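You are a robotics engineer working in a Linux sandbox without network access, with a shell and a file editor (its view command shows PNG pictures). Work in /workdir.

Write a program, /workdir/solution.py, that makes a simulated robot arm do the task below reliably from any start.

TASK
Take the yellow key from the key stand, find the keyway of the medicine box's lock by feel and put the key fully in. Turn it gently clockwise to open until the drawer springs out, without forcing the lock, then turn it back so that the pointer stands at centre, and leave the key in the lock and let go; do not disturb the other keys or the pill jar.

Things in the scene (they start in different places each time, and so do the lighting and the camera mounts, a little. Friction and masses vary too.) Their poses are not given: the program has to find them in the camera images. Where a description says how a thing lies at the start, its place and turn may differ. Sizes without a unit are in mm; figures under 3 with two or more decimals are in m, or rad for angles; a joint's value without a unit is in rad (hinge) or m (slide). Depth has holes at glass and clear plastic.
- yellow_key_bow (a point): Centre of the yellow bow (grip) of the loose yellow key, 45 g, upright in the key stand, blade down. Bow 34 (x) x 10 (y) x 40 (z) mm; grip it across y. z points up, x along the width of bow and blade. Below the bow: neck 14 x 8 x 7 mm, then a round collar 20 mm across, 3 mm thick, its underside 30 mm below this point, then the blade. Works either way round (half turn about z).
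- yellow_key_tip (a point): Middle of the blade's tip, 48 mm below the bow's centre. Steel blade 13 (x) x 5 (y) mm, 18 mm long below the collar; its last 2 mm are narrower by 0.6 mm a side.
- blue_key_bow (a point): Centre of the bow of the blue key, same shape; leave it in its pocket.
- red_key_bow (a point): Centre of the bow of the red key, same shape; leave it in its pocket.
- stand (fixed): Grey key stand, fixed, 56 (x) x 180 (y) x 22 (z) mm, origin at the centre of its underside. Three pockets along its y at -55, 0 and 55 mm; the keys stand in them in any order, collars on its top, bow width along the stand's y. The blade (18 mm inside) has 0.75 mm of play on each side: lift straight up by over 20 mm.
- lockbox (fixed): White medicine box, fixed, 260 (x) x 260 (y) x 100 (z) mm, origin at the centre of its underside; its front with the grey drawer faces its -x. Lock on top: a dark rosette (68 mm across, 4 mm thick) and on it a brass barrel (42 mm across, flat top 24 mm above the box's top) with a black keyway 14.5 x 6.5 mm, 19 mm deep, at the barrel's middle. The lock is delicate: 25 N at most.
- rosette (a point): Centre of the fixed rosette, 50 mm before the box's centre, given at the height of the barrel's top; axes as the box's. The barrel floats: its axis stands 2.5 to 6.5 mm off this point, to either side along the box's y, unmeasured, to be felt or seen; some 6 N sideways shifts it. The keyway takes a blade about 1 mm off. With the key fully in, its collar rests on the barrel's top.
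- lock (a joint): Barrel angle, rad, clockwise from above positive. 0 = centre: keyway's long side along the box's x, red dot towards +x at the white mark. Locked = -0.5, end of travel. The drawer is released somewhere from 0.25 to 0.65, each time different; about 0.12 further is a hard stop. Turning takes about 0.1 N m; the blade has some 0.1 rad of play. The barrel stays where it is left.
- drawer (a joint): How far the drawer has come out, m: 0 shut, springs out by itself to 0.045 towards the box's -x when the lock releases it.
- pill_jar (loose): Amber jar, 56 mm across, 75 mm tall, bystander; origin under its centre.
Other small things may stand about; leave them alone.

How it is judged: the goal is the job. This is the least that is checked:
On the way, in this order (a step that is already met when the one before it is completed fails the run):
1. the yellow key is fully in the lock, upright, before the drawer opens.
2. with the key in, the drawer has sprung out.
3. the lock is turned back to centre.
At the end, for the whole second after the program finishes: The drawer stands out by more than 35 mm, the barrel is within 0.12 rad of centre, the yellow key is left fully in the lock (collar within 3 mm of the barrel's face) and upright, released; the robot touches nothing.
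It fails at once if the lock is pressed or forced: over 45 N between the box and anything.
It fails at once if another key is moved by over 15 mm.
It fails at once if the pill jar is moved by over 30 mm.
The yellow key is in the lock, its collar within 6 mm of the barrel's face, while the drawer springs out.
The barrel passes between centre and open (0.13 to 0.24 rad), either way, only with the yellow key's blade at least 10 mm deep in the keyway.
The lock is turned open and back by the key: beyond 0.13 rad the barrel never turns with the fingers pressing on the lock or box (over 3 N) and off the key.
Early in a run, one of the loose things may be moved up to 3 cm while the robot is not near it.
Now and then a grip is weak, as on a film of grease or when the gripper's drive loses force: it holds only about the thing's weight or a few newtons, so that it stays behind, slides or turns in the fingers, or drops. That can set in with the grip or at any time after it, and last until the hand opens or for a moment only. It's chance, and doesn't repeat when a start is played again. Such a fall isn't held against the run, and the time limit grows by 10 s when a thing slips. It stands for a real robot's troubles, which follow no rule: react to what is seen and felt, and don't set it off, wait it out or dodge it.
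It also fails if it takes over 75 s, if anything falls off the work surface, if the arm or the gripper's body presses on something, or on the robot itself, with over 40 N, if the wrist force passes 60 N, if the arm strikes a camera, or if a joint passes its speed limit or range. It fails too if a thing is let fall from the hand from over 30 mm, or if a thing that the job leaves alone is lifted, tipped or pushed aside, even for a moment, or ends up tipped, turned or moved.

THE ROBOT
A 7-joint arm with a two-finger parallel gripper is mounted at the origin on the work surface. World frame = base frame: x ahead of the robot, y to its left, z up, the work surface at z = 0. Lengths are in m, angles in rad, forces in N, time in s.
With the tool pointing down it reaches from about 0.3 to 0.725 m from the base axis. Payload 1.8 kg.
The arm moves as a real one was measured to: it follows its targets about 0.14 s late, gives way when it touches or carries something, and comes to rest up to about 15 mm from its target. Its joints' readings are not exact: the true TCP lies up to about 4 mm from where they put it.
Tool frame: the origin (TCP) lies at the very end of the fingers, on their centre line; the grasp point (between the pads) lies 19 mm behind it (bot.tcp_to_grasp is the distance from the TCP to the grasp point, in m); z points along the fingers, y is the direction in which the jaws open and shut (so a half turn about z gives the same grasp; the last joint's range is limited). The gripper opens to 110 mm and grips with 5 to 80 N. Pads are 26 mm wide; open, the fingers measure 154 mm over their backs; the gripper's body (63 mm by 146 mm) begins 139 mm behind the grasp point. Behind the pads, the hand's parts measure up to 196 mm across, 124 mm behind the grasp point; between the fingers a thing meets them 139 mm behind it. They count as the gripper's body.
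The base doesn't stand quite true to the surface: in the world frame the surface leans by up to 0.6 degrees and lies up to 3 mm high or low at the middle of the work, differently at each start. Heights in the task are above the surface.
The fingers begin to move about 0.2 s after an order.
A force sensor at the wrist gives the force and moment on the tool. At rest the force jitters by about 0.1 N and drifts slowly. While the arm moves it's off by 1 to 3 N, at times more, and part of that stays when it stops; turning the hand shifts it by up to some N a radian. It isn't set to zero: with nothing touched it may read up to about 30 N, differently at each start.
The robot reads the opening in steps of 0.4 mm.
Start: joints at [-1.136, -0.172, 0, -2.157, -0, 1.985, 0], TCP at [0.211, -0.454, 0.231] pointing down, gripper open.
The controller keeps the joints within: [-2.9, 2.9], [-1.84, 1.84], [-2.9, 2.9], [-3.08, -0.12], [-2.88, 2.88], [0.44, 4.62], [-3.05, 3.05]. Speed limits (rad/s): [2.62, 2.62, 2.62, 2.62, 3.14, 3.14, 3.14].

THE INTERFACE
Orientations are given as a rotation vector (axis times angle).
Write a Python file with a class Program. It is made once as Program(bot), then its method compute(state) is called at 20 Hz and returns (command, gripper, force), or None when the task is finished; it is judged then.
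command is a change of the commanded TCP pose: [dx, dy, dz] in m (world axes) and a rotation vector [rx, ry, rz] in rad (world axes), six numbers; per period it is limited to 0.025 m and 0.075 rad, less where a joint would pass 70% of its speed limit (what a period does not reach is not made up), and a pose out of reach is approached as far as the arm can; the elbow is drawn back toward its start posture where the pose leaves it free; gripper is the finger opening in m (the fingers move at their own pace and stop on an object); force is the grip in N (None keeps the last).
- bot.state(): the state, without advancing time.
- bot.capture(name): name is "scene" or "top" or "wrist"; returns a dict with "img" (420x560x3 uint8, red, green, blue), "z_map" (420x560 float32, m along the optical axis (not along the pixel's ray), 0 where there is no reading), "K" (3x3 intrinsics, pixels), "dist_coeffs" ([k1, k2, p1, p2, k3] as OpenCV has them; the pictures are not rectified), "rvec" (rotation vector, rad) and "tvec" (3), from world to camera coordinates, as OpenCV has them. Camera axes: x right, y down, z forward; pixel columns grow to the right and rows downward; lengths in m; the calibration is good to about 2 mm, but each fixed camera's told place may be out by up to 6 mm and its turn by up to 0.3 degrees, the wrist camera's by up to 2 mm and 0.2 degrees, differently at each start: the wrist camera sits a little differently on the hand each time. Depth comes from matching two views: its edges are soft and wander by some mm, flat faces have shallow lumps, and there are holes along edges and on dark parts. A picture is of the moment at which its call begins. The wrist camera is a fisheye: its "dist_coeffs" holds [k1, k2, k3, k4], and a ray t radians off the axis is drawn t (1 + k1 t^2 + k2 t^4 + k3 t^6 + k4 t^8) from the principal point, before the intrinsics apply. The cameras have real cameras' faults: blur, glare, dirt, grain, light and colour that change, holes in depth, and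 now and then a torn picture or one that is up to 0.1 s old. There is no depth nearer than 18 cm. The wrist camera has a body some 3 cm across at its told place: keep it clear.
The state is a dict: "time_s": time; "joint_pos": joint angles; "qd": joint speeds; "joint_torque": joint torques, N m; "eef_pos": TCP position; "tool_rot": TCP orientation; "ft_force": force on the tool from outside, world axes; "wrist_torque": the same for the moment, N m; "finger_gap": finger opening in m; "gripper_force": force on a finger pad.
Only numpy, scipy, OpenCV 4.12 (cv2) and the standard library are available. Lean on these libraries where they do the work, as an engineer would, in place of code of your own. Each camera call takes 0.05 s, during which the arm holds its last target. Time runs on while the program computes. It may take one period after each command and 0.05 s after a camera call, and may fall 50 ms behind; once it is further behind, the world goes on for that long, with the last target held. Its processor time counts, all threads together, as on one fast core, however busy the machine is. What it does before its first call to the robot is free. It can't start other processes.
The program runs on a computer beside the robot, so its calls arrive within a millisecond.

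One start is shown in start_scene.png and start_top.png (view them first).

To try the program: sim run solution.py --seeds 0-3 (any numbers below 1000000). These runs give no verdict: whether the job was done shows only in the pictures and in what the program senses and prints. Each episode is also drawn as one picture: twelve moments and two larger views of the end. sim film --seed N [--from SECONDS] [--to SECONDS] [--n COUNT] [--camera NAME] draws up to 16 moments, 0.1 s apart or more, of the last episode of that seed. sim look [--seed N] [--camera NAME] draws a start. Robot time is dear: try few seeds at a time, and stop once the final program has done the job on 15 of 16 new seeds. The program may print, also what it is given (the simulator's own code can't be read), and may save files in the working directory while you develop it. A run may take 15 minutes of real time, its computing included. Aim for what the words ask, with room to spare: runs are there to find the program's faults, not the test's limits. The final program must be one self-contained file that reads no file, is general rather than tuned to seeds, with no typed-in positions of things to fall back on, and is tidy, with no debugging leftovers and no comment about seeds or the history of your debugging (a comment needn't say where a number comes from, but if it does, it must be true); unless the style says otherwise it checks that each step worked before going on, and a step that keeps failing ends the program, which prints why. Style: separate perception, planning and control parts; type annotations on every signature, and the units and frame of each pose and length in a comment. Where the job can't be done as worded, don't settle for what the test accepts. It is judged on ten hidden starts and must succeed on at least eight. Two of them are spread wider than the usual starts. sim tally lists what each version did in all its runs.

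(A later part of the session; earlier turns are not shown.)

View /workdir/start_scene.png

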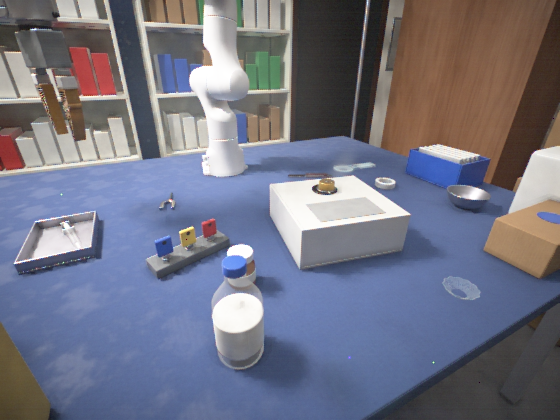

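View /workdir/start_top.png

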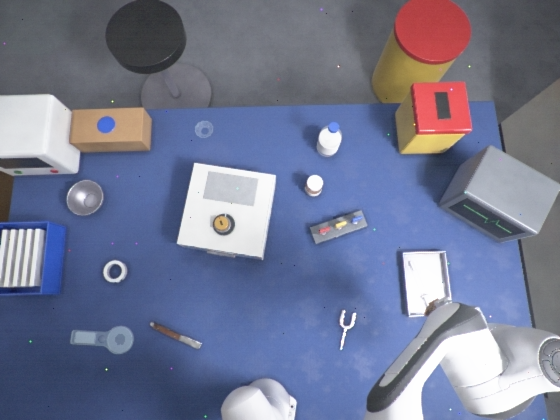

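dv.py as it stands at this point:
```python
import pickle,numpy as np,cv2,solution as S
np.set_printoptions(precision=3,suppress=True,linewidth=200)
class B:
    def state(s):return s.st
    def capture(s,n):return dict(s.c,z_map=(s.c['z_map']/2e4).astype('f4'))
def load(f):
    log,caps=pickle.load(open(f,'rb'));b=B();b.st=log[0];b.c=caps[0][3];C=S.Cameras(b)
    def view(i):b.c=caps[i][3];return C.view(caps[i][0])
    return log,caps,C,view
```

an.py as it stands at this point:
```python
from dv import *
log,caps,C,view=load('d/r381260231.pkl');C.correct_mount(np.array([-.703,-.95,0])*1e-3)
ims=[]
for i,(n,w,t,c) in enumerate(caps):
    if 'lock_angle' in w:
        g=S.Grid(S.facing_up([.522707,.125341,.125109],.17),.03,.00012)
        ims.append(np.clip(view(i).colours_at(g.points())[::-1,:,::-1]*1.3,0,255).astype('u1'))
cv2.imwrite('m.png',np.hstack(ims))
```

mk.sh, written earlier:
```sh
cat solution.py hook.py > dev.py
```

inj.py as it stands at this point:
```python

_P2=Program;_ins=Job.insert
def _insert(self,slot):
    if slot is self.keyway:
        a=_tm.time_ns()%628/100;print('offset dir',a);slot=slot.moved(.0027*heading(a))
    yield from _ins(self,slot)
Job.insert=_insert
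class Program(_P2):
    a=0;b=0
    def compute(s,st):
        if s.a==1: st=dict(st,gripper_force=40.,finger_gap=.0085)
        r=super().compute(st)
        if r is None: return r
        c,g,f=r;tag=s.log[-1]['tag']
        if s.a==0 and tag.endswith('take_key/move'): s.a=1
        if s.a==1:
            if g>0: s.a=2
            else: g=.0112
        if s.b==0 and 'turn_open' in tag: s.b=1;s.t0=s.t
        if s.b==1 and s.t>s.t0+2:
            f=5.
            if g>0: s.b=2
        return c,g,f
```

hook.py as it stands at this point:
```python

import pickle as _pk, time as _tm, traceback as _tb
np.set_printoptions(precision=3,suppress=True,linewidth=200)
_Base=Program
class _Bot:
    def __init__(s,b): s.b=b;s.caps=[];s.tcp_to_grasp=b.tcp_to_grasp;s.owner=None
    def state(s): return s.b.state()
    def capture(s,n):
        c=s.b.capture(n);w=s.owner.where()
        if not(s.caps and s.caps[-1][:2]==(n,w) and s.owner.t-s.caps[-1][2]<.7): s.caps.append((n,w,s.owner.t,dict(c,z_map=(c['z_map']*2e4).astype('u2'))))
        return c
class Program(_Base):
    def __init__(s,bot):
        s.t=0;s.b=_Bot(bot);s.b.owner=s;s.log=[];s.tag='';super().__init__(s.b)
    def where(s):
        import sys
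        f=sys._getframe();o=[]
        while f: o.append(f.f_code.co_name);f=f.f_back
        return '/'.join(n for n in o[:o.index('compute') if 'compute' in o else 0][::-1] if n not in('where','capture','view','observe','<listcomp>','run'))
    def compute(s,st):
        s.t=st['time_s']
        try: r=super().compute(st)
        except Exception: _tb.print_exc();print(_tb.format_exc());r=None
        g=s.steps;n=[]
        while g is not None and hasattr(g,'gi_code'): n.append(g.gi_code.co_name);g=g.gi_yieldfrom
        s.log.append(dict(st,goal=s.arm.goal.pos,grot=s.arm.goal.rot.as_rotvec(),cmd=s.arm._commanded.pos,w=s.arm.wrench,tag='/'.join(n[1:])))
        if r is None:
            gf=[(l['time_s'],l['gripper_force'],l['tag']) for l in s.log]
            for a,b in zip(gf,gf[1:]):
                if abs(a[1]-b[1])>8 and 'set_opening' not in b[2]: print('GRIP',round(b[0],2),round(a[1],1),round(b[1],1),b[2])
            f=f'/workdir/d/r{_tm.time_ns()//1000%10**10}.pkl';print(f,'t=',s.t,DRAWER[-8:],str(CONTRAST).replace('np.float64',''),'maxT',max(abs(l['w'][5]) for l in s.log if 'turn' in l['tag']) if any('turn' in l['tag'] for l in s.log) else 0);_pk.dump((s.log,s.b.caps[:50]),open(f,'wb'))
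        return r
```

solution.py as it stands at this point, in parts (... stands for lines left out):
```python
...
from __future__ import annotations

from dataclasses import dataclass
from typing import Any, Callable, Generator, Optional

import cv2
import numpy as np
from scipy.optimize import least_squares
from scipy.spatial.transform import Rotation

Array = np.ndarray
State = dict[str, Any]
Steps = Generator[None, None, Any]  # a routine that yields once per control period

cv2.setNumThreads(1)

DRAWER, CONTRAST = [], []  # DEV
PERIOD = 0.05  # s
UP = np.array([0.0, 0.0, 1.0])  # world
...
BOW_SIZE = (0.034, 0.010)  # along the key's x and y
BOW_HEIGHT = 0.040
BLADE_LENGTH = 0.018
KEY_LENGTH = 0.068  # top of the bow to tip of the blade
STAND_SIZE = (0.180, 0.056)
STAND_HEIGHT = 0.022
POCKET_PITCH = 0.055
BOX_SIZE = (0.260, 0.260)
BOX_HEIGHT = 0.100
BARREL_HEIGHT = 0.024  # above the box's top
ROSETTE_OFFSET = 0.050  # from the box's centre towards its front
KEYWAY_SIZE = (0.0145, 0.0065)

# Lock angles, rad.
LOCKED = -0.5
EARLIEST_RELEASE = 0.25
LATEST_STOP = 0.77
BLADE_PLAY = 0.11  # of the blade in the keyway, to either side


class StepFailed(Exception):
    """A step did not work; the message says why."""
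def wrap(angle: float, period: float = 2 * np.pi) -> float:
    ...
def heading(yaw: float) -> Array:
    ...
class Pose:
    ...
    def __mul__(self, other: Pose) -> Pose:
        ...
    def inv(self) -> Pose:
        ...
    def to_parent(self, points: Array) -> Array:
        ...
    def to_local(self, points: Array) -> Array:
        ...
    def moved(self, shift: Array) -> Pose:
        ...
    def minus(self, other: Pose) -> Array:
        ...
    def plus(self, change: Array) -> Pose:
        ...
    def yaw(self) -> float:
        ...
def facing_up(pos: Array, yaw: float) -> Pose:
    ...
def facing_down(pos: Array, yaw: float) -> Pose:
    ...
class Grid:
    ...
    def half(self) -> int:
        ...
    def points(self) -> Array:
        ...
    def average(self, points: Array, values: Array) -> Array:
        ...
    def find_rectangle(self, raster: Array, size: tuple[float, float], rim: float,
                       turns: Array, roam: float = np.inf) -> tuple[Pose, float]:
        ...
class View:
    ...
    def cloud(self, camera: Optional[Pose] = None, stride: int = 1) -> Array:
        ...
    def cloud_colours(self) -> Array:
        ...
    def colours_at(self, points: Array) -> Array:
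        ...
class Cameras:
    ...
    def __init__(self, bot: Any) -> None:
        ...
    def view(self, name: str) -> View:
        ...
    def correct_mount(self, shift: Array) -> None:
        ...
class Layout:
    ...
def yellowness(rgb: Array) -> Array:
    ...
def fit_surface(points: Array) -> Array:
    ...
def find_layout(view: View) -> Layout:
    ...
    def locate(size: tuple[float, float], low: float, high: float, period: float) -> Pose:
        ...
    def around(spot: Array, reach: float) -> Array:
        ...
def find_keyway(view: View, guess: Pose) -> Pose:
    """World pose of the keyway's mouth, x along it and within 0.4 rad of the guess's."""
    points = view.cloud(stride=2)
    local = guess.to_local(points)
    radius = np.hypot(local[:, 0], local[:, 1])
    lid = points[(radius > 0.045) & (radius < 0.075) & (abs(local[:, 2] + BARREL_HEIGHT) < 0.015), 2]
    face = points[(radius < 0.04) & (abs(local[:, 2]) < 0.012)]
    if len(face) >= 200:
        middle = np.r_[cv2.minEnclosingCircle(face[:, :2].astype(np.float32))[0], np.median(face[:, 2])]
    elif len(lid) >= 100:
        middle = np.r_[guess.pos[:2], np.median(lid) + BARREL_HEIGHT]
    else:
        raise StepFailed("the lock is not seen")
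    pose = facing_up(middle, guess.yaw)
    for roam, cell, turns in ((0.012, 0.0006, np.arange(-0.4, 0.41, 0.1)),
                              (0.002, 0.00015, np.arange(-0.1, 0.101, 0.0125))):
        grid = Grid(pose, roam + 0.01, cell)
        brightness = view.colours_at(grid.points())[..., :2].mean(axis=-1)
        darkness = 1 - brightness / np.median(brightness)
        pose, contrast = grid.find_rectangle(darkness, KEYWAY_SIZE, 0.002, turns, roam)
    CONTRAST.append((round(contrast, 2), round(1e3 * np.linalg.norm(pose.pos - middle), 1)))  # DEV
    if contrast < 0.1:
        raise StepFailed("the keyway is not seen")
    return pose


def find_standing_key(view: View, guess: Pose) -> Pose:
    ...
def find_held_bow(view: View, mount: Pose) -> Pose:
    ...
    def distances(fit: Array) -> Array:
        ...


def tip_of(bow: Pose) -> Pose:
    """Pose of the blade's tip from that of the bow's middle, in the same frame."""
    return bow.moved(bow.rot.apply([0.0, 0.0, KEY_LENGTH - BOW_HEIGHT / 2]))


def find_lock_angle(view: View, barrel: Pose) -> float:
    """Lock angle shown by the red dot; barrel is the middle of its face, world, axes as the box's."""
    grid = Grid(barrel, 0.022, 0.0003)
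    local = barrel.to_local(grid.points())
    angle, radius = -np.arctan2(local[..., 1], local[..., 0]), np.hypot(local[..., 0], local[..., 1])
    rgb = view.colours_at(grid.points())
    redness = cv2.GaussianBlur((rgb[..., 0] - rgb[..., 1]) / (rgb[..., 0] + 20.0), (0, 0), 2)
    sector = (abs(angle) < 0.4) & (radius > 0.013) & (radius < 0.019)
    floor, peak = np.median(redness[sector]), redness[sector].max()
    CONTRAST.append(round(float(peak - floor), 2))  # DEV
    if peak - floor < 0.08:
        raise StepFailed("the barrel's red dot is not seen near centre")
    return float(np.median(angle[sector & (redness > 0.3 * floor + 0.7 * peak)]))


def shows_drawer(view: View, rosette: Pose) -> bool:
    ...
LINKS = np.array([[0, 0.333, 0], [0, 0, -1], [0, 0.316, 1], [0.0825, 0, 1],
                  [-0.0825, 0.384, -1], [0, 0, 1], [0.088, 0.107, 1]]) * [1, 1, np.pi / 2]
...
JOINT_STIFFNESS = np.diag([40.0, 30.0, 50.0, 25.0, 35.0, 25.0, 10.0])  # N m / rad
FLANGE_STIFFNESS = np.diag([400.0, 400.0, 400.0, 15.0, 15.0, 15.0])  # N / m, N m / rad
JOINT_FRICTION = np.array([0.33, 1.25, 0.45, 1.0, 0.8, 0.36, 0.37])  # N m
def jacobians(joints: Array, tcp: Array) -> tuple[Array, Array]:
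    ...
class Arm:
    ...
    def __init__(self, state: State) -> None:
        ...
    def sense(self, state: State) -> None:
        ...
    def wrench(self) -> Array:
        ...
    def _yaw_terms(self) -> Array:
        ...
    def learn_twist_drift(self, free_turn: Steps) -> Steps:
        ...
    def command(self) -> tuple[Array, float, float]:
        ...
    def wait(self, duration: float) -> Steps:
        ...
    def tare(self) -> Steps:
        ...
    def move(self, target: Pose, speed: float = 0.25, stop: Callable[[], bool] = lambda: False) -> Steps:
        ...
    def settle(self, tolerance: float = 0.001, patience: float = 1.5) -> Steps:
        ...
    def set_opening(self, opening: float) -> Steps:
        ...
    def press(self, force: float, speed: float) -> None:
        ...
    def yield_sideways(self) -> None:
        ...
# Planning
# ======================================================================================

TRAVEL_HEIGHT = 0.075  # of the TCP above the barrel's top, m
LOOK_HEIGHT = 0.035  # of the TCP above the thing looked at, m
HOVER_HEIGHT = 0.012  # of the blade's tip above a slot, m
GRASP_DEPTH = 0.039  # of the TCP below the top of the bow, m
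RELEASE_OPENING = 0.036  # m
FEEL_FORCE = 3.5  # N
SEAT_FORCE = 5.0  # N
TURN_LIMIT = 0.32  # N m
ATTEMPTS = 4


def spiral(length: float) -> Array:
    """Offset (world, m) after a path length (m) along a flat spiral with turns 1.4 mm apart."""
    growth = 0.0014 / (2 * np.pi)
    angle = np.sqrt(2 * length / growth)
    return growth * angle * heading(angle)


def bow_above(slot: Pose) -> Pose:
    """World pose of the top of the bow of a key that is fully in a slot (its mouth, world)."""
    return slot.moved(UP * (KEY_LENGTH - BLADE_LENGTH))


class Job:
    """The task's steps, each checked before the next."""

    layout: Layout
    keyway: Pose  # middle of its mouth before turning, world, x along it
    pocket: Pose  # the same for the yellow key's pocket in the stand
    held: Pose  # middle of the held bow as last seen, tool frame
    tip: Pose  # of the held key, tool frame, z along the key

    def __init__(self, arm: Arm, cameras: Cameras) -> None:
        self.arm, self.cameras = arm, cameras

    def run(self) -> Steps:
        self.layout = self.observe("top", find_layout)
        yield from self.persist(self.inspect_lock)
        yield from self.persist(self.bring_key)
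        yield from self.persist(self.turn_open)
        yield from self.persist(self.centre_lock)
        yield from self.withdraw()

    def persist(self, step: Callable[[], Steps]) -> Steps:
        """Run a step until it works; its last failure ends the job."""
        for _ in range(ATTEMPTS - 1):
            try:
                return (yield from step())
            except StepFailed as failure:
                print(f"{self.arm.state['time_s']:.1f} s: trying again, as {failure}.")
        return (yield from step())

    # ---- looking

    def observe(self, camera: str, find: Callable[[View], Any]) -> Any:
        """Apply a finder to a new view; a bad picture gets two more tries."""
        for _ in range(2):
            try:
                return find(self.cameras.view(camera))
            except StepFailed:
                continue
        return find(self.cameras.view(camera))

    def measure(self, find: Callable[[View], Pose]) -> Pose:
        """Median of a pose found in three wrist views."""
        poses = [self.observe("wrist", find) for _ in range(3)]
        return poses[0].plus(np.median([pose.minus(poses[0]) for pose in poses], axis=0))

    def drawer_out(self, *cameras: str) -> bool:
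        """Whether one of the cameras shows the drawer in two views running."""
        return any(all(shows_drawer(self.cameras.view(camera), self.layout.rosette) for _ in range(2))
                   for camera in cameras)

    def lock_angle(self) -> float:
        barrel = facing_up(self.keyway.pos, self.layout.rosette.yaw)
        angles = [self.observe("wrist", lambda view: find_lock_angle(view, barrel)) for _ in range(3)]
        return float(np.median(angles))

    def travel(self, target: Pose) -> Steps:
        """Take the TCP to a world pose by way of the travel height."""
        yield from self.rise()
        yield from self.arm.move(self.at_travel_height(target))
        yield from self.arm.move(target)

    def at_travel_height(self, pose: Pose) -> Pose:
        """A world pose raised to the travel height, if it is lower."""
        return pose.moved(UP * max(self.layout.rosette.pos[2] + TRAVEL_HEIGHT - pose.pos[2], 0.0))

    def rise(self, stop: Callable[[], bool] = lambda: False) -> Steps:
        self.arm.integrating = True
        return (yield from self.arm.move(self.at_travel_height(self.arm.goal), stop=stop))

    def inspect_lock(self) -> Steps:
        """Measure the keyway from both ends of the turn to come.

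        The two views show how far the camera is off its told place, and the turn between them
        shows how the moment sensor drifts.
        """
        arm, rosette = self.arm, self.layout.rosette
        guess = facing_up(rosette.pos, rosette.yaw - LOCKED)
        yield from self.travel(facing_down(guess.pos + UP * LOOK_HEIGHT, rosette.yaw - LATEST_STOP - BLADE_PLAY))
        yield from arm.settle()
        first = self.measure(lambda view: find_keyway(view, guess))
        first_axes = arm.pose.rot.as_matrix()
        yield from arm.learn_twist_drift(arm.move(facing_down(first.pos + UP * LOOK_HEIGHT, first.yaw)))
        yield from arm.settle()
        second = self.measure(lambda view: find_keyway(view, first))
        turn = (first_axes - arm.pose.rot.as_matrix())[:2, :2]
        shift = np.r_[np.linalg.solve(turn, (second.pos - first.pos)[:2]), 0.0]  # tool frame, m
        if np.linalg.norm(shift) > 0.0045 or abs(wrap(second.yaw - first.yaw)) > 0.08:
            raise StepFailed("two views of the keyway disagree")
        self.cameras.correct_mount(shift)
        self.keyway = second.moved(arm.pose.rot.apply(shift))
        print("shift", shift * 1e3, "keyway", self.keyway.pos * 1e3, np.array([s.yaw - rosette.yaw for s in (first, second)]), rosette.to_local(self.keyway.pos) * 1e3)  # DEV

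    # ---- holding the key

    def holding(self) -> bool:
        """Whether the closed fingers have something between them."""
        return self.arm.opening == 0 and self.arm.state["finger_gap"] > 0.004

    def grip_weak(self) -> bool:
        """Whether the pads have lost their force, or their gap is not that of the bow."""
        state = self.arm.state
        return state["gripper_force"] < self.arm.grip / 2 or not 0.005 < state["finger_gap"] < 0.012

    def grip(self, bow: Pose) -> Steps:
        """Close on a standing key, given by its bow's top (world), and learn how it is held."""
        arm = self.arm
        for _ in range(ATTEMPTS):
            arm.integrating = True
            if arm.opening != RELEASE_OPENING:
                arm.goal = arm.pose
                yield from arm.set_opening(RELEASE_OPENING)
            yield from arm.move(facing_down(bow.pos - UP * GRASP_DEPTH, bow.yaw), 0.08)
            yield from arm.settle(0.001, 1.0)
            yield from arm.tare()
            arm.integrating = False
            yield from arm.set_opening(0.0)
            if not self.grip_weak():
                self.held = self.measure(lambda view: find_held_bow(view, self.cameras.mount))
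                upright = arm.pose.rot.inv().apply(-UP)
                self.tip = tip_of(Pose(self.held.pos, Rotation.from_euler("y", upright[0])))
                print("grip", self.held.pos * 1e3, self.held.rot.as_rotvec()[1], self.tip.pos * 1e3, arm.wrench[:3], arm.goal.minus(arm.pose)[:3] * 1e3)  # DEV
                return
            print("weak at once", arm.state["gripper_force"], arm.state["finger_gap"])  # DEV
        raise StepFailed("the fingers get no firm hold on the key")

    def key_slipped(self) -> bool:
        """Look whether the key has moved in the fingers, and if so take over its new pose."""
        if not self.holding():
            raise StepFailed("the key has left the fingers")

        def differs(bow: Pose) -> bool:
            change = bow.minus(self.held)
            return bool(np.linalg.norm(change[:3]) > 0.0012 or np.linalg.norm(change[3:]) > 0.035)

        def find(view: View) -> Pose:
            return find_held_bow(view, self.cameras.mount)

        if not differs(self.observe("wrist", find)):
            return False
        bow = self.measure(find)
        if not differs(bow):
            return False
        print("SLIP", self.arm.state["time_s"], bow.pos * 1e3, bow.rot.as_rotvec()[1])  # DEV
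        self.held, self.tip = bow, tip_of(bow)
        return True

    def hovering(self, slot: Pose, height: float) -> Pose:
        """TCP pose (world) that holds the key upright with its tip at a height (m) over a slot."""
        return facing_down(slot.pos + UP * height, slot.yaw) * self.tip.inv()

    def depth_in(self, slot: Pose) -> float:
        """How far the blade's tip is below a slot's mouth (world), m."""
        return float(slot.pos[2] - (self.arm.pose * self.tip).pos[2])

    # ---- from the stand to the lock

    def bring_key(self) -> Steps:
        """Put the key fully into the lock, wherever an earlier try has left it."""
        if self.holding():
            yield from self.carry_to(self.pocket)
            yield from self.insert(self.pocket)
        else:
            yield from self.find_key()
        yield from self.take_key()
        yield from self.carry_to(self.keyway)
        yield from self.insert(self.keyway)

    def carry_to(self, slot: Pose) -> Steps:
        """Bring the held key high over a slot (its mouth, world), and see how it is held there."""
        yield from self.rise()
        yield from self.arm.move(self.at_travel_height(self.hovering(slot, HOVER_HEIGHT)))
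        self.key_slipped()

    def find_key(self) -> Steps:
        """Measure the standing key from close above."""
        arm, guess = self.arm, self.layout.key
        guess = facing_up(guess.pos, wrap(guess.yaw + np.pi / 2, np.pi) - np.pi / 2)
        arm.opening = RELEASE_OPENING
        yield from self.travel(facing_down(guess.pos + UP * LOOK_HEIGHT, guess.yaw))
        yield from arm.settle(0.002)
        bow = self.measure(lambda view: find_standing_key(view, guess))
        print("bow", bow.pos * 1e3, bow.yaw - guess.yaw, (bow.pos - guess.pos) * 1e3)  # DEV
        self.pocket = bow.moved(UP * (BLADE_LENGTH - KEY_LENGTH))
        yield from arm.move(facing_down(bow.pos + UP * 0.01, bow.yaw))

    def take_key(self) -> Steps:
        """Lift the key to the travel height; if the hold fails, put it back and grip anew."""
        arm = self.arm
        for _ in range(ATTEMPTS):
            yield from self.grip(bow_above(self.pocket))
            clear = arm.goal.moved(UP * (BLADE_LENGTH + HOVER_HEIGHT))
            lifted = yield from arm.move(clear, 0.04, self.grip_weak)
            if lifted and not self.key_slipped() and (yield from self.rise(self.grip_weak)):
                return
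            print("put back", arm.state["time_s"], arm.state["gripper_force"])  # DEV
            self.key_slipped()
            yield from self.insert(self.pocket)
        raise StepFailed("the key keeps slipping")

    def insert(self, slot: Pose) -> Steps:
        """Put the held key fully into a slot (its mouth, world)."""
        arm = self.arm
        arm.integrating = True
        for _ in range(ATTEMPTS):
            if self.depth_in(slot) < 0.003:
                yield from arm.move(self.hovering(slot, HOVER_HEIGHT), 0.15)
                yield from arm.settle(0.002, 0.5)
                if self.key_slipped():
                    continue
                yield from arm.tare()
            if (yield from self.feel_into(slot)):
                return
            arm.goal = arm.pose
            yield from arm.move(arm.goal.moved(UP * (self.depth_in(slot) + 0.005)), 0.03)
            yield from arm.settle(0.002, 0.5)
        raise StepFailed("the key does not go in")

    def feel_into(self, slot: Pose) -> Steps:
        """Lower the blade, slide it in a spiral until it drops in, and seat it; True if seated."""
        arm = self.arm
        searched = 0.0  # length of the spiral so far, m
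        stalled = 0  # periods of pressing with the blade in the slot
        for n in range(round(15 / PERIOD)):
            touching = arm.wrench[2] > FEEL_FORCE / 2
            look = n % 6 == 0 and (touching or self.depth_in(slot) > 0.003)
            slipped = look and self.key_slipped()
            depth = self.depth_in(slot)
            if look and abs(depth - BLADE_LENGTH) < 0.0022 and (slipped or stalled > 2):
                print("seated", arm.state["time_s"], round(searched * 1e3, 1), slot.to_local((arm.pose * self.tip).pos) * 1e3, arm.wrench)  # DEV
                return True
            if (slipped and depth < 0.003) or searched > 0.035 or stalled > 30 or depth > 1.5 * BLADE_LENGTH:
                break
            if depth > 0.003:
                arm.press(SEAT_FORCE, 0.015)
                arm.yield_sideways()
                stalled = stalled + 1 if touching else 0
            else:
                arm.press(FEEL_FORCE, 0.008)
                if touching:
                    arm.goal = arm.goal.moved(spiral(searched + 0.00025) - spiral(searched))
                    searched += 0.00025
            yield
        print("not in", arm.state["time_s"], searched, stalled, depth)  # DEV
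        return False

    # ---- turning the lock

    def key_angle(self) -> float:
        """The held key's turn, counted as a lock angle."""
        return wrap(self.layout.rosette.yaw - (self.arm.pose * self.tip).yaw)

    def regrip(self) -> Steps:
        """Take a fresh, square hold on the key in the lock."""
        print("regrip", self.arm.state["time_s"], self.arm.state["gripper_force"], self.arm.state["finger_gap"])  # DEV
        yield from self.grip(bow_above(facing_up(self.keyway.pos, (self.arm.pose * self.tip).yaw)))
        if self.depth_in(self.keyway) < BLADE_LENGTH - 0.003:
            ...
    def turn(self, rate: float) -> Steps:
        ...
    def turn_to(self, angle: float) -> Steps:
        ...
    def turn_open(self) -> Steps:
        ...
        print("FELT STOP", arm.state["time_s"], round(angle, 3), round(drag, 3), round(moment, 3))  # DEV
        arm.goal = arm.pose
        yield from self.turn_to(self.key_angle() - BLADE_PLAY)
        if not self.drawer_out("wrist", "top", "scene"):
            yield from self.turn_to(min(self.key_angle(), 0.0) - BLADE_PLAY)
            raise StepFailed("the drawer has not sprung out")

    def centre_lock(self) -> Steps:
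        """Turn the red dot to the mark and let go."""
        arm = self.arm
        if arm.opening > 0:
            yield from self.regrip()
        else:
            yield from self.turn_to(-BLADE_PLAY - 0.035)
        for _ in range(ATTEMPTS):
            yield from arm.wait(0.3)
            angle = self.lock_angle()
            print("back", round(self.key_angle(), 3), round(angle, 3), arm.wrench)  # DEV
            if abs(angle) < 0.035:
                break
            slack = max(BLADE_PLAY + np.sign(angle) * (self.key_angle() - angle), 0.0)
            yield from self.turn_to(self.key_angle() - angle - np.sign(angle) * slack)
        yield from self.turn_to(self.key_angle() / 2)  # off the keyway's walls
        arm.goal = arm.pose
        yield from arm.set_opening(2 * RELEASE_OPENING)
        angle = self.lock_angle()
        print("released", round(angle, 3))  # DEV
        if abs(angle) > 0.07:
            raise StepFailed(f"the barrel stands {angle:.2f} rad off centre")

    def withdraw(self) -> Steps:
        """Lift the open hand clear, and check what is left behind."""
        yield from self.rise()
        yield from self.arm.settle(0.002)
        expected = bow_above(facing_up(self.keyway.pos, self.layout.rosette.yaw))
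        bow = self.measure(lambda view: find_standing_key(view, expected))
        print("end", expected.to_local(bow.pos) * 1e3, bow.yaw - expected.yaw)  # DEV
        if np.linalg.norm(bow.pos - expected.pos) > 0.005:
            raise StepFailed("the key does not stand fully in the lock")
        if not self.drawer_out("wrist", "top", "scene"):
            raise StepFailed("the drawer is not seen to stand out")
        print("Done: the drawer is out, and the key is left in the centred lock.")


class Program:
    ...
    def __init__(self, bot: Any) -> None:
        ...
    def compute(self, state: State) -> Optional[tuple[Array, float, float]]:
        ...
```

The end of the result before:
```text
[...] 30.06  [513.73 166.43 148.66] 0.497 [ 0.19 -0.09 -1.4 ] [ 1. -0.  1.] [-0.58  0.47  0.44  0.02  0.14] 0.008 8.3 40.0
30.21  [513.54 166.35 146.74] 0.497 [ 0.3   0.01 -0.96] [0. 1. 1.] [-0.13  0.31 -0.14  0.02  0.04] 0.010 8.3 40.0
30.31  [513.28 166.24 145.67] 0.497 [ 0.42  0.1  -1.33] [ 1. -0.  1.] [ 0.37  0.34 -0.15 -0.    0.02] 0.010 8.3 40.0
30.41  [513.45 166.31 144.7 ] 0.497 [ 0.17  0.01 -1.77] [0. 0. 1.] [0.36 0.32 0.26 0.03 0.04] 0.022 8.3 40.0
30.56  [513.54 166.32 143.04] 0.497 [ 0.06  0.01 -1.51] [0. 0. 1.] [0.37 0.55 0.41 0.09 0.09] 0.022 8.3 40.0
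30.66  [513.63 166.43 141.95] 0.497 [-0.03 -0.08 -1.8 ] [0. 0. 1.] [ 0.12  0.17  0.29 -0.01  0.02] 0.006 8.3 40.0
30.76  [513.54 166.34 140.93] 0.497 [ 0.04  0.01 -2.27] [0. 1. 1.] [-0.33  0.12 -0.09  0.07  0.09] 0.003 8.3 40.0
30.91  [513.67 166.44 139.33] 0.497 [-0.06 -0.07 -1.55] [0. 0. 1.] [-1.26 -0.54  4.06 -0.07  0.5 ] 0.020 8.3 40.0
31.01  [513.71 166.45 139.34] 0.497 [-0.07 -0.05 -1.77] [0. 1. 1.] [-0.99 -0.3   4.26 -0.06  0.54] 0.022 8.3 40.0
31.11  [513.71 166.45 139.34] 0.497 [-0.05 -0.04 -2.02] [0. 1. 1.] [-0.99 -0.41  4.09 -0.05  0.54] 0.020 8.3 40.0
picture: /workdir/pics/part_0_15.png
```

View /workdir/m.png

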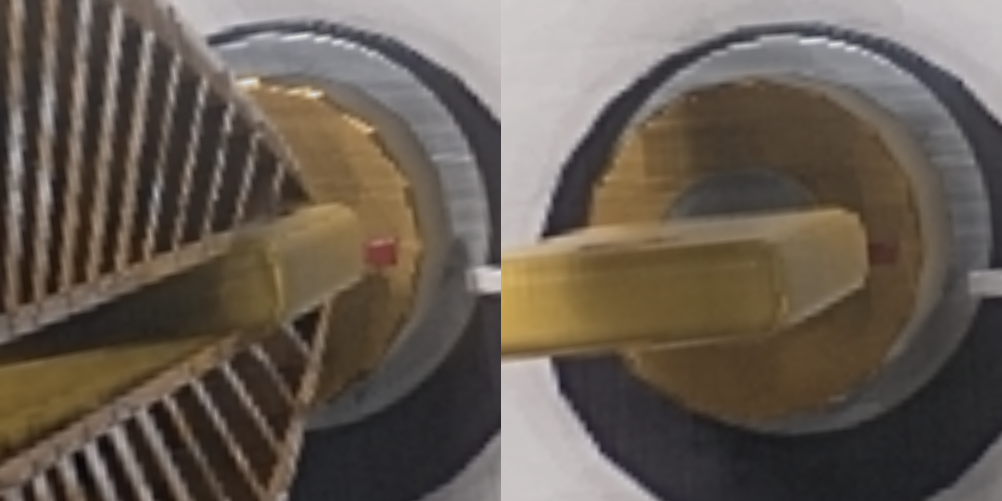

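```bash
cd /workdir; python3 - <<'E'
s=open('solution.py').read()
def rep(a,b):
    global s
    assert s.count(a)==1,a
    s=s.replace(a,b)
def between(a,b,new):
    global s
    i=s.index(a);j=s.index(b,i);s=s[:i]+new+s[j:]
rep('middle = np.r_[cv2.minEnclosingCircle(face[:, :2].astype(np.float32))[0], np.median(face[:, 2])]',
    'middle = np.r_[np.percentile(face[:, :2], [5, 95], axis=0).mean(axis=0), np.median(face[:, 2])]')
rep('(rgb[..., 0] - rgb[..., 1]) / (rgb[..., 0] + 20.0)','rgb @ [1.0, -2.0, 1.0] / (rgb[..., 0] + 20.0)')
rep('from scipy.optimize import least_squares\n','from scipy.ndimage import gaussian_filter\nfrom scipy.optimize import least_squares\n')
rep('import Rotation\n','import Rotation\nfrom scipy.special import expit\n')
rep('''KEYWAY_SIZE = (0.0145, 0.0065)
''','''KEYWAY_SIZE = (0.0145, 0.0065)
BLADE_CLEARANCE = 0.00075  # in a slot (keyway or pocket), on each side
TIP_CLEARANCE = 0.00135  # the same for the narrower tip
TIP_LENGTH = 0.002
''')
rep('''ATTEMPTS = 4
''','''ATTEMPTS = 4
PROBES = 12
''')
rep('''RELEASE_OPENING = 0.036  # m
''','''ENTERED = 0.0045  # depth of the tip from which the whole blade is surely in a slot, m
RELEASE_OPENING = 0.036  # m
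''')
between('def spiral(','def bow_above','''def next_probe(touches: list[Array]) -> Array:
    """Likeliest place of a slot, given the points where the blade's tip has been stopped.

    All are in the frame of the slot's mouth as it was seen, m. A stop at the surface is a clear
    miss; one a tip's length below it is a near miss, with the blade's shoulder on the rim.
    """
    x, y = np.meshgrid(*[np.linspace(-0.005, 0.005, 41)] * 2)
    belief = np.exp(-(x**2 + y**2) / (2 * 0.0015**2))
    for touch in touches:
        off = np.maximum(abs(x - touch[0]), abs(y - touch[1]))
        blade_fits, tip_fits = (expit((gap - off) / 0.0003) for gap in (BLADE_CLEARANCE, TIP_CLEARANCE))
        near_miss = -touch[2] > 0.6 * TIP_LENGTH
        belief *= 0.01 + (1 - blade_fits) * (tip_fits if near_miss else 1 - tip_fits)
    best = gaussian_filter(belief, 2.0).argmax()
    return np.array([x.flat[best], y.flat[best], 0.0])


''')
between('    def insert(self','    # ---- turning','''    def insert(self, slot: Pose) -> Steps:
        """Put the held key fully into a slot (its mouth, world), probing for it where it is missed."""
        arm = self.arm
        arm.integrating = True
        if self.depth_in(slot) < ENTERED:
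            for _ in range(ATTEMPTS):
                yield from arm.move(self.hovering(slot, HOVER_HEIGHT), 0.15)
                yield from arm.settle(0.002, 0.5)
                if not self.key_slipped():
                    break
            yield from arm.tare()
        touches: list[Array] = []  # slot frame, m
        for _ in range(PROBES):
            hold = self.tip
            if (yield from self.feel_into(slot)):
                return
            touches.append(slot.to_local((arm.pose * self.tip).pos))
            print("touch", arm.state["time_s"], touches[-1] * 1e3)  # DEV
            arm.goal = arm.pose
            yield from arm.move(arm.goal.moved(UP * (self.depth_in(slot) + 0.003)), 0.04)
            yield from arm.settle(0.002, 0.5)
            if self.key_slipped() or self.tip is not hold:
                touches.clear()
            yield from arm.move(self.hovering(Pose(slot.to_parent(next_probe(touches)), slot.rot), 0.003))
            yield from arm.settle(0.0007, 0.3)
        raise StepFailed("the key does not go in")

    def feel_into(self, slot: Pose) -> Steps:
        """Lower the key gently until it is stopped; True if it is then fully in the slot."""
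        arm = self.arm
        stalled = 0  # periods for which something has pushed back
        for n in range(round(8 / PERIOD)):
            stalled = stalled + 1 if arm.wrench[2] > FEEL_FORCE / 2 else 0
            look = n % 6 == 0 and self.depth_in(slot) > ENTERED
            slipped = look and self.key_slipped()  # a weak hold lets the key slide up unfelt
            depth = self.depth_in(slot)
            if look and abs(depth - BLADE_LENGTH) < 0.0022 and (slipped or stalled > 2):
                print("seated", arm.state["time_s"], slot.to_local((arm.pose * self.tip).pos) * 1e3, arm.wrench)  # DEV
                return True
            if depth < ENTERED:
                if slipped or stalled > 2:
                    break
                arm.press(FEEL_FORCE, 0.008)
            else:
                if stalled > 30 or depth > 1.5 * BLADE_LENGTH:
                    break
                arm.press(SEAT_FORCE, 0.015)
                arm.yield_sideways()
            yield
        return False

''')
open('solution.py','w').write(s)
h=open('hook.py').read()
h=h.replace("        if r is None:\n","        if s.t>74: r=None\n        if r is None:\n")
open('hook.py','w').write(h)
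j=open('inj.py').read()
j=j.replace("""    if slot is self.keyway:
""","""    lock=slot is self.keyway
    if lock:
""").replace("print('offset dir',a)","print('true at',-2.7*heading(a-slot.yaw))").replace("""    yield from _ins(self,slot)
""","""    yield from _ins(self,slot)
    if lock:
        arm=self.arm;k=self.keyway;arm.goal=arm.pose
        yield from arm.move(arm.goal.moved(UP*.004));yield from arm.wait(.4);g=arm.goal;f0=arm.wrench[:3].copy()
        for ax in(0,1):
            e=np.eye(3)[ax];ends=[]
            for sg in(1,-1):
                n=0
                for i in range(50):
                    arm.goal=arm.goal.moved(k.rot.apply(e)*sg*.00015);yield
                    n=n+1 if -sg*(arm.wrench[:3]-f0)@k.rot.apply(e)>1.8 else 0
                    if n==2:break
                ends.append(k.to_local((arm.pose*self.tip).pos)[ax]*1e3)
            print('play',ax,np.round(ends,2),np.mean(ends).round(2));yield from arm.move(g);yield from arm.wait(.3)
        yield from _ins(self,k)
""").replace("if s.a==0 and tag","if s.a==9 and tag")
open('inj.py','w').write(j)
E
cat > an.py <<'E'
from dv import *
import glob
for f in sorted(glob.glob('d/r*')):
    log,caps,C,view=load(f);S.CONTRAST.clear();L=S.find_layout(view(1))
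    g=S.facing_up(L.rosette.pos,L.rosette.yaw+.5);P=[S.find_keyway(view(i),g) for i in(2,3)]
    A=[round(S.find_lock_angle(view(i),S.facing_up(P[1].pos,L.rosette.yaw)),3) for i,c in enumerate(caps) if 'lock_angle' in c[1]]
    print(f,A,str(S.CONTRAST).replace('np.float64',''))
E
OMP_NUM_THREADS=1 python3 an.py; sh mk.sh; cat dev.py inj.py > dev2.py; sim run dev2.py --seeds 15,18-20 | grep -v drawn
```

```text
d/r381260231.pkl [0.042, 0.04] [1.09, 1.11, (0.46, (1.6)), (0.4, (1.2)), 0.33, 0.17]
d/r386587335.pkl [0.037, 0.035] [1.25, 1.3, (0.66, (1.0)), (0.71, (1.4)), 0.32, 0.53]
d/r9457710207.pkl [] [1.09, 1.11, (0.46, (1.1)), (0.4, (1.2))]
d/r9501389706.pkl [-0.0, -0.017] [1.17, 1.24, (0.62, (1.1)), (0.66, (1.1)), 0.41, 0.48]
d/r9518474810.pkl [0.071, 0.053] [1.0, 1.14, (0.71, (1.4)), (0.72, (1.5)), 0.44, 0.42]
d/r9524427820.pkl [-0.0, -0.0] [1.18, 1.19, (0.62, (1.1)), (0.54, (1.2)), 0.43, 0.42]
d/r9617331597.pkl [-0.029, -0.02] [1.01, 1.23, (0.56, (1.2)), (0.59, (1.3)), 0.32, 0.31]
d/r9679885382.pkl [0.034, 0.037] [1.14, 1.21, (0.73, (1.5)), (0.63, (1.9)), 0.47, 0.48]
d/r9688125347.pkl [-0.0, -0.009] [1.18, 1.35, (0.62, (1.2)), (0.65, (1.1)), 0.37, 0.37]
d/r9693068253.pkl [0.036, 0.036] [1.19, 1.28, (0.56, (1.2)), (0.67, (1.1)), 0.38, 0.4]
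d/r9728640905.pkl [] [1.11, 1.19, (0.36, (1.7)), (0.24, (1.4))]
d/r9836436929.pkl [-0.036, -0.028] [1.12, 1.32, (0.61, (1.5)), (0.63, (1.2)), 0.4, 0.32]
seed 15: ran (46.05 s, 1.25 s of it while the program computed)
  peaks (forces smoothed over 0.04 s; joint_speed as a share of its limit): {'wrist_N': 5.19, 'joint_speed': 0.39}
  printed:
    shift [-0.112  1.795  0.   ] keyway [622.472 -11.374 125.427] [0.5   0.487] [-3.218  8.11   4.271]
    bow [ 523.179 -416.214   70.552] 0.039999999999999813 [-2.11  -1.453  4.637]
    grip [ -0.765   0.    -19.647] -0.0025223402655463177 [-0.746  0.    28.353] [-0.38   0.093 -0.429] [-0.04   0.344  0.635]
    true at [-1.163  2.436 -0.   ]
    touch 20.8417 [ 0.096 -0.298 -0.512]
    seated 24.5917 [ -0.362   1.773 -18.397] [-1.17   0.007  3.608 -0.008  0.342  0.019]
    play 0 [ 1.16 -1.15] 0.0
    play 1 [ 0.82 -1.11] -0.15
    seated 32.8917 [  0.925  -0.942 -18.399] [-1.706  0.691  4.084  0.198  0.555  0.006]
    stop 38.5917 0.768 0.213 0.062
    back -0.14 0.017 [-0.573 -0.518  0.715 -0.205  0.19  -0.058]
    released 0.018
    end [ 1.766  0.355 -0.185] 0.07999999999999984
    Done: the drawer is out, and the key is left in the centred lock.
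    /workdir/d/r1102126723.pkl t= 44.4417 [3, 3, 4, 8, 773, 776, 581, 584] [1.11, 1.19, (0.36, (1.2)), (0.36, (1.2)), (0.36, (1.2)), (0.24, (1.2)), (0.23, (1.1)), (0.23, (1.2)), (0.74, 608), (0.74, 621), (0.71, 581), 0.17, 0.17, 0.17, 0.19, 0.19, 0.19, (0.71, 598), (0.72, 620), (0.69, 595)] maxT 0.2126895771078287
seed 18: ran (58.03 s, 1.32 s of it while the program computed)
  peaks (forces smoothed over 0.04 s; joint_speed as a share of its limit): {'wrist_N': 4.98, 'joint_speed': 0.4}
  printed:
    shift [ 1.341 -0.489  0.   ] keyway [494.449  76.904 126.567] [0.512 0.512] [-3.294 -0.798  2.855]
    bow [ 574.832 -218.943   75.592] 0.040000000000000036 [-5.153 -1.638  4.817]
    grip [  0.759   0.    -20.499] -0.006816662022067904 [ 0.795  0.    27.501] [ 0.428 -0.56  -0.437] [ 0.153 -0.217  0.813]
    true at [ 2.06  -1.745 -0.   ]
    touch 20.1667 [ 0.548 -0.137 -0.209]
    touch 22.1667 [-1.362  0.065 -0.005]
    touch 24.1167 [0.961 2.069 0.123]
    touch 26.3167 [ 0.367 -1.985 -0.155]
    touch 28.3167 [-1.042  1.665  0.091]
    touch 30.5667 [ 3.257 -0.215 -1.971]
    touch 32.8667 [ 2.456 -0.19  -1.945]
    seated 36.6167 [  3.356  -1.028 -17.825] [-1.226 -0.159  4.519 -0.022  0.338 -0.   ]
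    play 0 [ 1.68 -0.53] 0.58
    play 1 [ 1.04 -0.88] 0.08
    seated 44.6167 [  1.49   -0.545 -17.854] [-1.404 -0.618  4.884 -0.23   0.496 -0.014]
    stop 50.5167 0.779 0.2 0.011
    back -0.142 -0.0 [-2.4   -0.541  3.307 -0.006  0.653 -0.045]
    released -0.0
    end [ 0.303  1.028 -0.307] 0.059999999999999803
    Done: the drawer is out, and the key is left in the centred lock.
    /workdir/d/r1137472621.pkl t= 56.4167 [5, 3, 14, 7, 539, 644, 584, 583] [1.19, 1.19, (0.36, (1.7)), (0.43, (1.5)), (0.43, (1.6)), (0.5, (1.4)), (0.49, (1.2)), (0.5, (1.2)), (0.75, 665), (0.74, 660), (0.74, 661), 0.13, 0.13, 0.14, 0.18, 0.17, 0.17, (0.74, 650), (0.75, 662), (0.76, 666)] maxT 0.2001570078285776
seed 19: ran (64.0 s, 1.15 s of it while the program computed)
  peaks (forces smoothed over 0.04 s; joint_speed as a share of its limit): {'wrist_N': 3.92, 'joint_speed': 0.41}
  printed:
    shift [0.17  0.925 0.   ] keyway [457.541 293.222 126.272] [0.475 0.475] [-3.34  -4.622  4.146]
    bow [ 384.263 -199.474   70.36 ] -0.020000000000000018 [-7.378 -3.697  4.47 ]
    grip [  0.712   0.    -19.692] 0.0013635992932240016 [ 0.678  0.    28.308] [ 0.394  0.059 -0.516] [-0.132  0.207  0.478]
    true at [ 2.464 -1.104 -0.   ]
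    touch 23.1667 [ 0.357  0.137 -0.588]
    touch 25.2167 [-1.362 -0.167 -0.475]
    touch 27.1667 [ 0.972 -1.727 -0.648]
    touch 29.3167 [ 0.444  1.848 -0.39 ]
    touch 31.4167 [-1.075 -2.068 -0.513]
    touch 33.5167 [ 3.16   0.486 -2.319]
    touch 35.6167 [ 2.424  0.376 -2.352]
    touch 37.5167 [ 2.477  1.188 -0.365]
    seated 41.2167 [  3.178  -0.467 -18.251] [-0.725  0.266  3.657 -0.112  0.186 -0.003]
    play 0 [ 2.08 -0.18] 0.95
    play 1 [ 1.16 -0.94] 0.11
    seated 50.7667 [  1.665  -0.587 -18.285] [-1.356 -0.683  4.078 -0.182  0.387  0.001]
    stop 56.5167 0.775 0.2 0.066
    back -0.14 0.0 [-0.42  -1.478  2.911 -0.466  0.085 -0.063]
    released 0.0
    end [-0.488  0.665 -0.346] 0.039999999999999813
    Done: the drawer is out, and the key is left in the centred lock.
    /workdir/d/r1150596000.pkl t= 62.3667 [4, 5, 4, 12, 580, 611, 530, 551] [1.15, 1.31, (0.67, (0.9)), (0.64, (1.5)), (0.64, (1.4)), (0.64, (1.5)), (0.67, (1.5)), (0.66, (1.4)), (0.77, 639), (0.8, 658), (0.79, 666), 0.4, 0.4, 0.4, 0.45, 0.46, 0.45, (0.71, 627), (0.73, 645), (0.73, 651)] maxT 0.20026657087737373
seed 20: ran (56.88 s, 1.88 s of it while the program computed)
  peaks (forces smoothed over 0.04 s; joint_speed as a share of its limit): {'wrist_N': 3.89, 'joint_speed': 0.39}
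  printed:
    shift [-0.088 -0.184  0.   ] keyway [613.695 162.785 126.964] [0.5 0.5] [-0.612  8.734 -0.412]
    bow [ 456.157 -159.912   75.009] -0.020000000000000018 [-2.858 10.472 -3.966]
    grip [  0.824   0.    -19.447] -0.002444343592673924 [ 0.836  0.    28.553] [-0.099  0.148 -0.449] [0.025 0.06  0.508]
    true at [ 2.367 -1.3   -0.   ]
    touch 22.5167 [ 0.327 -0.474 -0.621]
    touch 24.6167 [ 0.001  1.313 -0.379]
    touch 26.6667 [-1.92  -0.573 -0.365]
    touch 28.8167 [ 2.661 -0.267 -2.365]
    touch 30.8667 [ 2.244  0.528 -0.441]
    seated 34.5167 [  2.394  -1.307 -18.299] [-0.777 -0.03   3.529 -0.071  0.279 -0.005]
    play 0 [ 1.48 -0.81] 0.34
    play 1 [ 0.92 -1.16] -0.12
    seated 44.2167 [  0.409  -1.033 -18.221] [-0.781 -0.366  3.443 -0.031  0.276  0.001]
    stop 49.5167 0.711 0.217 0.052
    back -0.14 0.0 [-0.647 -0.703  2.839 -0.382  0.265 -0.058]
    released 0.0
    end [ 1.231  1.254 -0.174] 0.07999999999999988
    Done: the drawer is out, and the key is left in the centred lock.
    /workdir/d/r1136617962.pkl t= 55.2667 [2, 2, 3, 6, 595, 620, 502, 537] [1.19, 1.31, (0.7, (1.5)), (0.69, (1.3)), (0.68, (1.2)), (0.69, (1.4)), (0.67, (1.4)), (0.7, (1.1)), (0.74, 555), (0.72, 558), (0.71, 548), 0.41, 0.42, 0.41, 0.42, 0.41, 0.42, (0.76, 656), (0.72, 637), (0.73, 655)] maxT 0.2166160319872112
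4 run
```

```bash
cd /workdir; python3 - <<'E'
s=open('solution.py').read()
def rep(a,b):
    global s
    assert s.count(a)==1,a
    s=s.replace(a,b)
def between(a,b,new):
    global s
    i=s.index(a);j=s.index(b,i);s=s[:i]+new+s[j:]
rep('''                upright = arm.pose.rot.inv().apply(-UP)
                self.tip = tip_of(Pose(self.held.pos, Rotation.from_euler("y", upright[0])))
''','''                # The key still stands upright where it was seen: that gives its pitch, and x a second time.
                x = (self.held.pos[0] + arm.pose.to_local(bow.pos - UP * BOW_HEIGHT / 2)[0]) / 2
                pitch = Rotation.from_euler("y", arm.pose.rot.inv().apply(-UP)[0])
                self.tip = tip_of(Pose(np.array([x, 0.0, self.held.pos[2]]), pitch))
''')
between('    def lock_angle','    def travel','''    def lock_angle(self, felt: float) -> float:
        """The barrel's angle by its red dot, or the felt one (rad) if the dot cannot be made out."""
        barrel = facing_up(self.keyway.pos, self.layout.rosette.yaw)
        try:
            angles = [self.observe("wrist", lambda view: find_lock_angle(view, barrel)) for _ in range(3)]
        except StepFailed as failure:
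            print(f"Going by the key's turn, as {failure}.")
            return felt
        return float(np.median(angles))

''')
between('    def centre_lock','    def withdraw','''    def centre_lock(self) -> Steps:
        """Turn the red dot to the mark and let go."""
        arm = self.arm
        if not self.holding():
            yield from self.regrip()
        if self.key_angle() > 0:
            yield from self.turn_to(-KEY_LEAD)
        angle = self.key_angle() + KEY_LEAD  # of the barrel
        for _ in range(ATTEMPTS):
            yield from arm.wait(0.3)
            angle = self.lock_angle(angle)
            print("back", round(self.key_angle(), 3), round(angle, 3), arm.wrench)  # DEV
            if abs(angle) < 0.04:
                break
            slack = max(KEY_LEAD + np.sign(angle) * (self.key_angle() - angle), 0.0)
            yield from self.turn_to(self.key_angle() - angle - np.sign(angle) * slack)
            angle = 0.0
        yield from self.turn_to(self.key_angle() / 2)  # off the keyway's walls
        arm.goal = arm.pose
        yield from arm.set_opening(2 * RELEASE_OPENING)
        angle = self.lock_angle(angle)
        print("released", round(angle, 3))  # DEV
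        if abs(angle) > 0.07:
            raise StepFailed(f"the barrel stands {angle:.2f} rad off centre")

''')
rep('''ATTEMPTS = 4
''','''KEY_LEAD = BLADE_PLAY + 0.035  # of the hand over the barrel it turns back: play and finger flex, rad
ATTEMPTS = 4
''')
rep('peak - floor < 0.08','peak - floor < 0.07')
open('solution.py','w').write(s)
E
cat > reach.py <<'E'
import numpy as np,model as M,solution as S
np.set_printoptions(precision=2,suppress=True)
for p,yaw in(([.70,.05],.5),([.62,.36],1.0),([.72,0],0),([.33,.1],.9),([.3,-.15],-2.2),([.55,-.45],-.9)):
    m=M.Arm();a=S.Arm(m.state());out=[];vm=[0]
    def run():
        yield from a.move(S.facing_down(p+[.2],yaw-1.4));yield from a.move(S.facing_down(p+[.16],yaw-1.4));yield from a.settle();yield from a.move(S.facing_down(p+[.2],yaw));yield from a.move(S.facing_down(p+[.165],yaw),.15);yield from a.settle(.002,.5);yield from a.wait(.3)
        for i in range(40):
            a.press(3.5,.008);yield
            if i>24: out.append(a.goal.minus(a.pose)*1e3)
    for _ in run(): m.step(a.command()[0]);a.sense(m.state());vm.append(abs(m.v).max())
    print(p,abs(np.array(out)).max(0),round(max(vm),2),m.q)
E
OMP_NUM_THREADS=1 python3 reach.py
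cat > inj.py <<'E'

_P2=Program
class Program(_P2):
    ph=0
    def compute(s,st):
        r=super().compute(st)
        if r is None: return r
        c,g,f=r;tag=s.log[-1]['tag']
        if s.ph==0 and 'turn_open' in tag: s.ph=1;s.t0=s.t
        if s.ph==1 and s.t>s.t0+2.2:
            f=5.
            if g>0: s.ph=2
        if s.ph==2 and 'centre_lock' in tag: s.ph=3;s.t0=s.t
        if s.ph==3 and s.t>s.t0+1.5:
            f=5.
            if g>0: s.ph=4
        return c,g,f
_do=Job.drawer_out
Job.drawer_out=lambda self,*c: len(c)>1 and _do(self,*c)
E
sh mk.sh; cat dev.py inj.py > dev2.py; rm d/r9*; sim run dev2.py --seeds 21,22 | grep -v drawn
```

```text
[0.7, 0.05] [0.43 0.62 1.47 1.91 0.69 0.85] 1.3 [ 0.02  0.51  0.07 -1.45 -0.04  1.96 -0.41]
[0.62, 0.36] [0.58 0.81 1.83 2.07 1.31 1.03] 1.3 [ 0.47  0.57  0.08 -1.36 -0.05  1.93 -0.45]
[0.72, 0] [0.39 0.7  1.88 2.11 0.48 0.71] 1.29 [-0.05  0.58  0.07 -1.34 -0.04  1.92  0.02]
[0.33, 0.1] [0.24 0.34 1.36 1.17 0.71 0.83] 1.12 [ 0.26 -0.6   0.04 -2.75  0.03  2.15 -0.63]
[0.3, -0.15] [0.32 0.17 1.19 0.55 0.63 1.14] 1.44 [-0.46 -0.63 -0.   -2.78 -0.    2.14  1.74]
[0.55, -0.45] [0.44 0.55 1.36 1.75 1.08 0.84] 1.81 [-0.73  0.55  0.05 -1.4  -0.03  1.94  0.23]
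seed 21: ran (41.3 s, 1.0 s of it while the program computed)
  peaks (forces smoothed over 0.04 s; joint_speed as a share of its limit): {'wrist_N': 2.67, 'joint_speed': 0.4}
  printed:
    shift [-0.787 -0.447  0.   ] keyway [598.104 143.529 126.493] [0.5 0.5] [-3.961 -3.72  -1.621]
    bow [ 473.218 -161.561   76.011] 0.039999999999999813 [-6.685 -3.553 -1.347]
    grip [ -0.131   0.    -19.827] 0.017325227738905876 [ 0.022  0.    28.173] [-0.497 -0.138 -0.104] [-0.001 -0.125  0.48 ]
    seated 22.9917 [ -0.147  -0.324 -18.038] [-0.984 -0.126  2.175 -0.03   0.153  0.008]
    regrip 25.2917 5.134192630648613 0.00985
    grip [  0.528   0.    -19.786] 0.008030562336851304 [ 0.355  0.    28.214] [ 0.171 -0.247 -0.123] [ 0.029 -0.384  0.824]
    FELT STOP 30.3417 0.854 0.22 0.313
    regrip 32.8417 5.020825490355492 0.00985
    grip [  0.5    0.   -19.37] 0.0140839568513912 [ 0.372  0.    28.63 ] [-0.042 -0.149  0.071] [ 0.029 -0.41   0.486]
    back -0.142 -0.018 [-0.042 -0.187  0.539 -0.047  0.046 -0.062]
    released -0.009
    end [ 0.423  1.351 -0.117] 0.07999999999999984
    Done: the drawer is out, and the key is left in the centred lock.
    /workdir/d/r1355341610.pkl t= 39.6917 [508, 569, 514, 492] [1.2, 1.38, (0.91, (1.1)), (0.92, (1.1)), (0.91, (0.9)), (0.7, (1.4)), (0.71, (1.1)), (0.73, (1.1)), (0.71, 572), (0.72, 587), (0.7, 593), 0.42, 0.42, 0.42, 0.43, 0.43, 0.44, (0.73, 626), (0.77, 650), (0.74, 642)] maxT 0.3125530362573029
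seed 22: ran (40.21 s, 0.96 s of it while the program computed)
  peaks (forces smoothed over 0.04 s; joint_speed as a share of its limit): {'wrist_N': 2.18, 'joint_speed': 0.4}
  printed:
    shift [ 0.055 -0.373  0.   ] keyway [491.444 125.494 123.231] [0.5 0.5] [-1.028 -2.901 -0.205]
    bow [ 584.216 -147.76    72.286] 0.040000000000000036 [-0.01   4.188  0.364]
    grip [  0.429   0.    -19.942] -0.001330125210818312 [ 0.261  0.    28.058] [0.16  0.514 0.127] [-0.022 -0.006  0.763]
    SLIP 21.9583 [ -0.122   0.    -23.344] -0.017301066016901765
    seated 21.9583 [ -0.102   0.073 -16.794] [ 0.29  -0.068  2.04   0.029  0.112 -0.016]
    regrip 21.9583 18.423286378383636 0.009061999999999999
    grip [  0.637   0.    -19.331] -0.007551418437486471 [ 0.309  0.    28.669] [ 0.059  0.074 -0.2  ] [-0.053  0.026  0.57 ]
    regrip 24.2583 5.00584714114666 0.00985
    grip [  0.76    0.    -19.371] -0.01587579568600521 [ 0.405  0.    28.629] [-0.081 -0.082 -0.047] [ 0.066 -0.045  0.395]
    FELT STOP 30.4583 0.706 0.174 0.251
    regrip 32.9583 5.015147030353546 0.00985
    grip [  0.864   0.    -19.184] -0.006500392874058894 [ 0.464  0.    28.816] [0.069 0.658 0.211] [ 0.045 -0.088  0.348]
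    back -0.141 -0.0 [ 0.134  0.09  -0.019 -0.09  -0.129 -0.058]
    released -0.0
    end [ 1.406  1.182 -0.319] 0.05999999999999982
    Done: the drawer is out, and the key is left in the centred lock.
    GRIP 16.21 40.0 24.0 persist/bring_key/carry_to/move
    /workdir/d/r1376729414.pkl t= 38.6083 [428, 408, 539, 549] [1.28, 1.22, (0.69, (1.4)), (0.69, (1.5)), (0.68, (1.5)), (0.69, (1.6)), (0.69, (1.4)), (0.69, (1.6)), (0.76, 589), (0.74, 593), (0.77, 580), 0.4, 0.4, 0.4, 0.42, 0.42, 0.41, (0.75, 635), (0.74, 634), (0.75, 635)] maxT 0.26758505229388313
2 run
```

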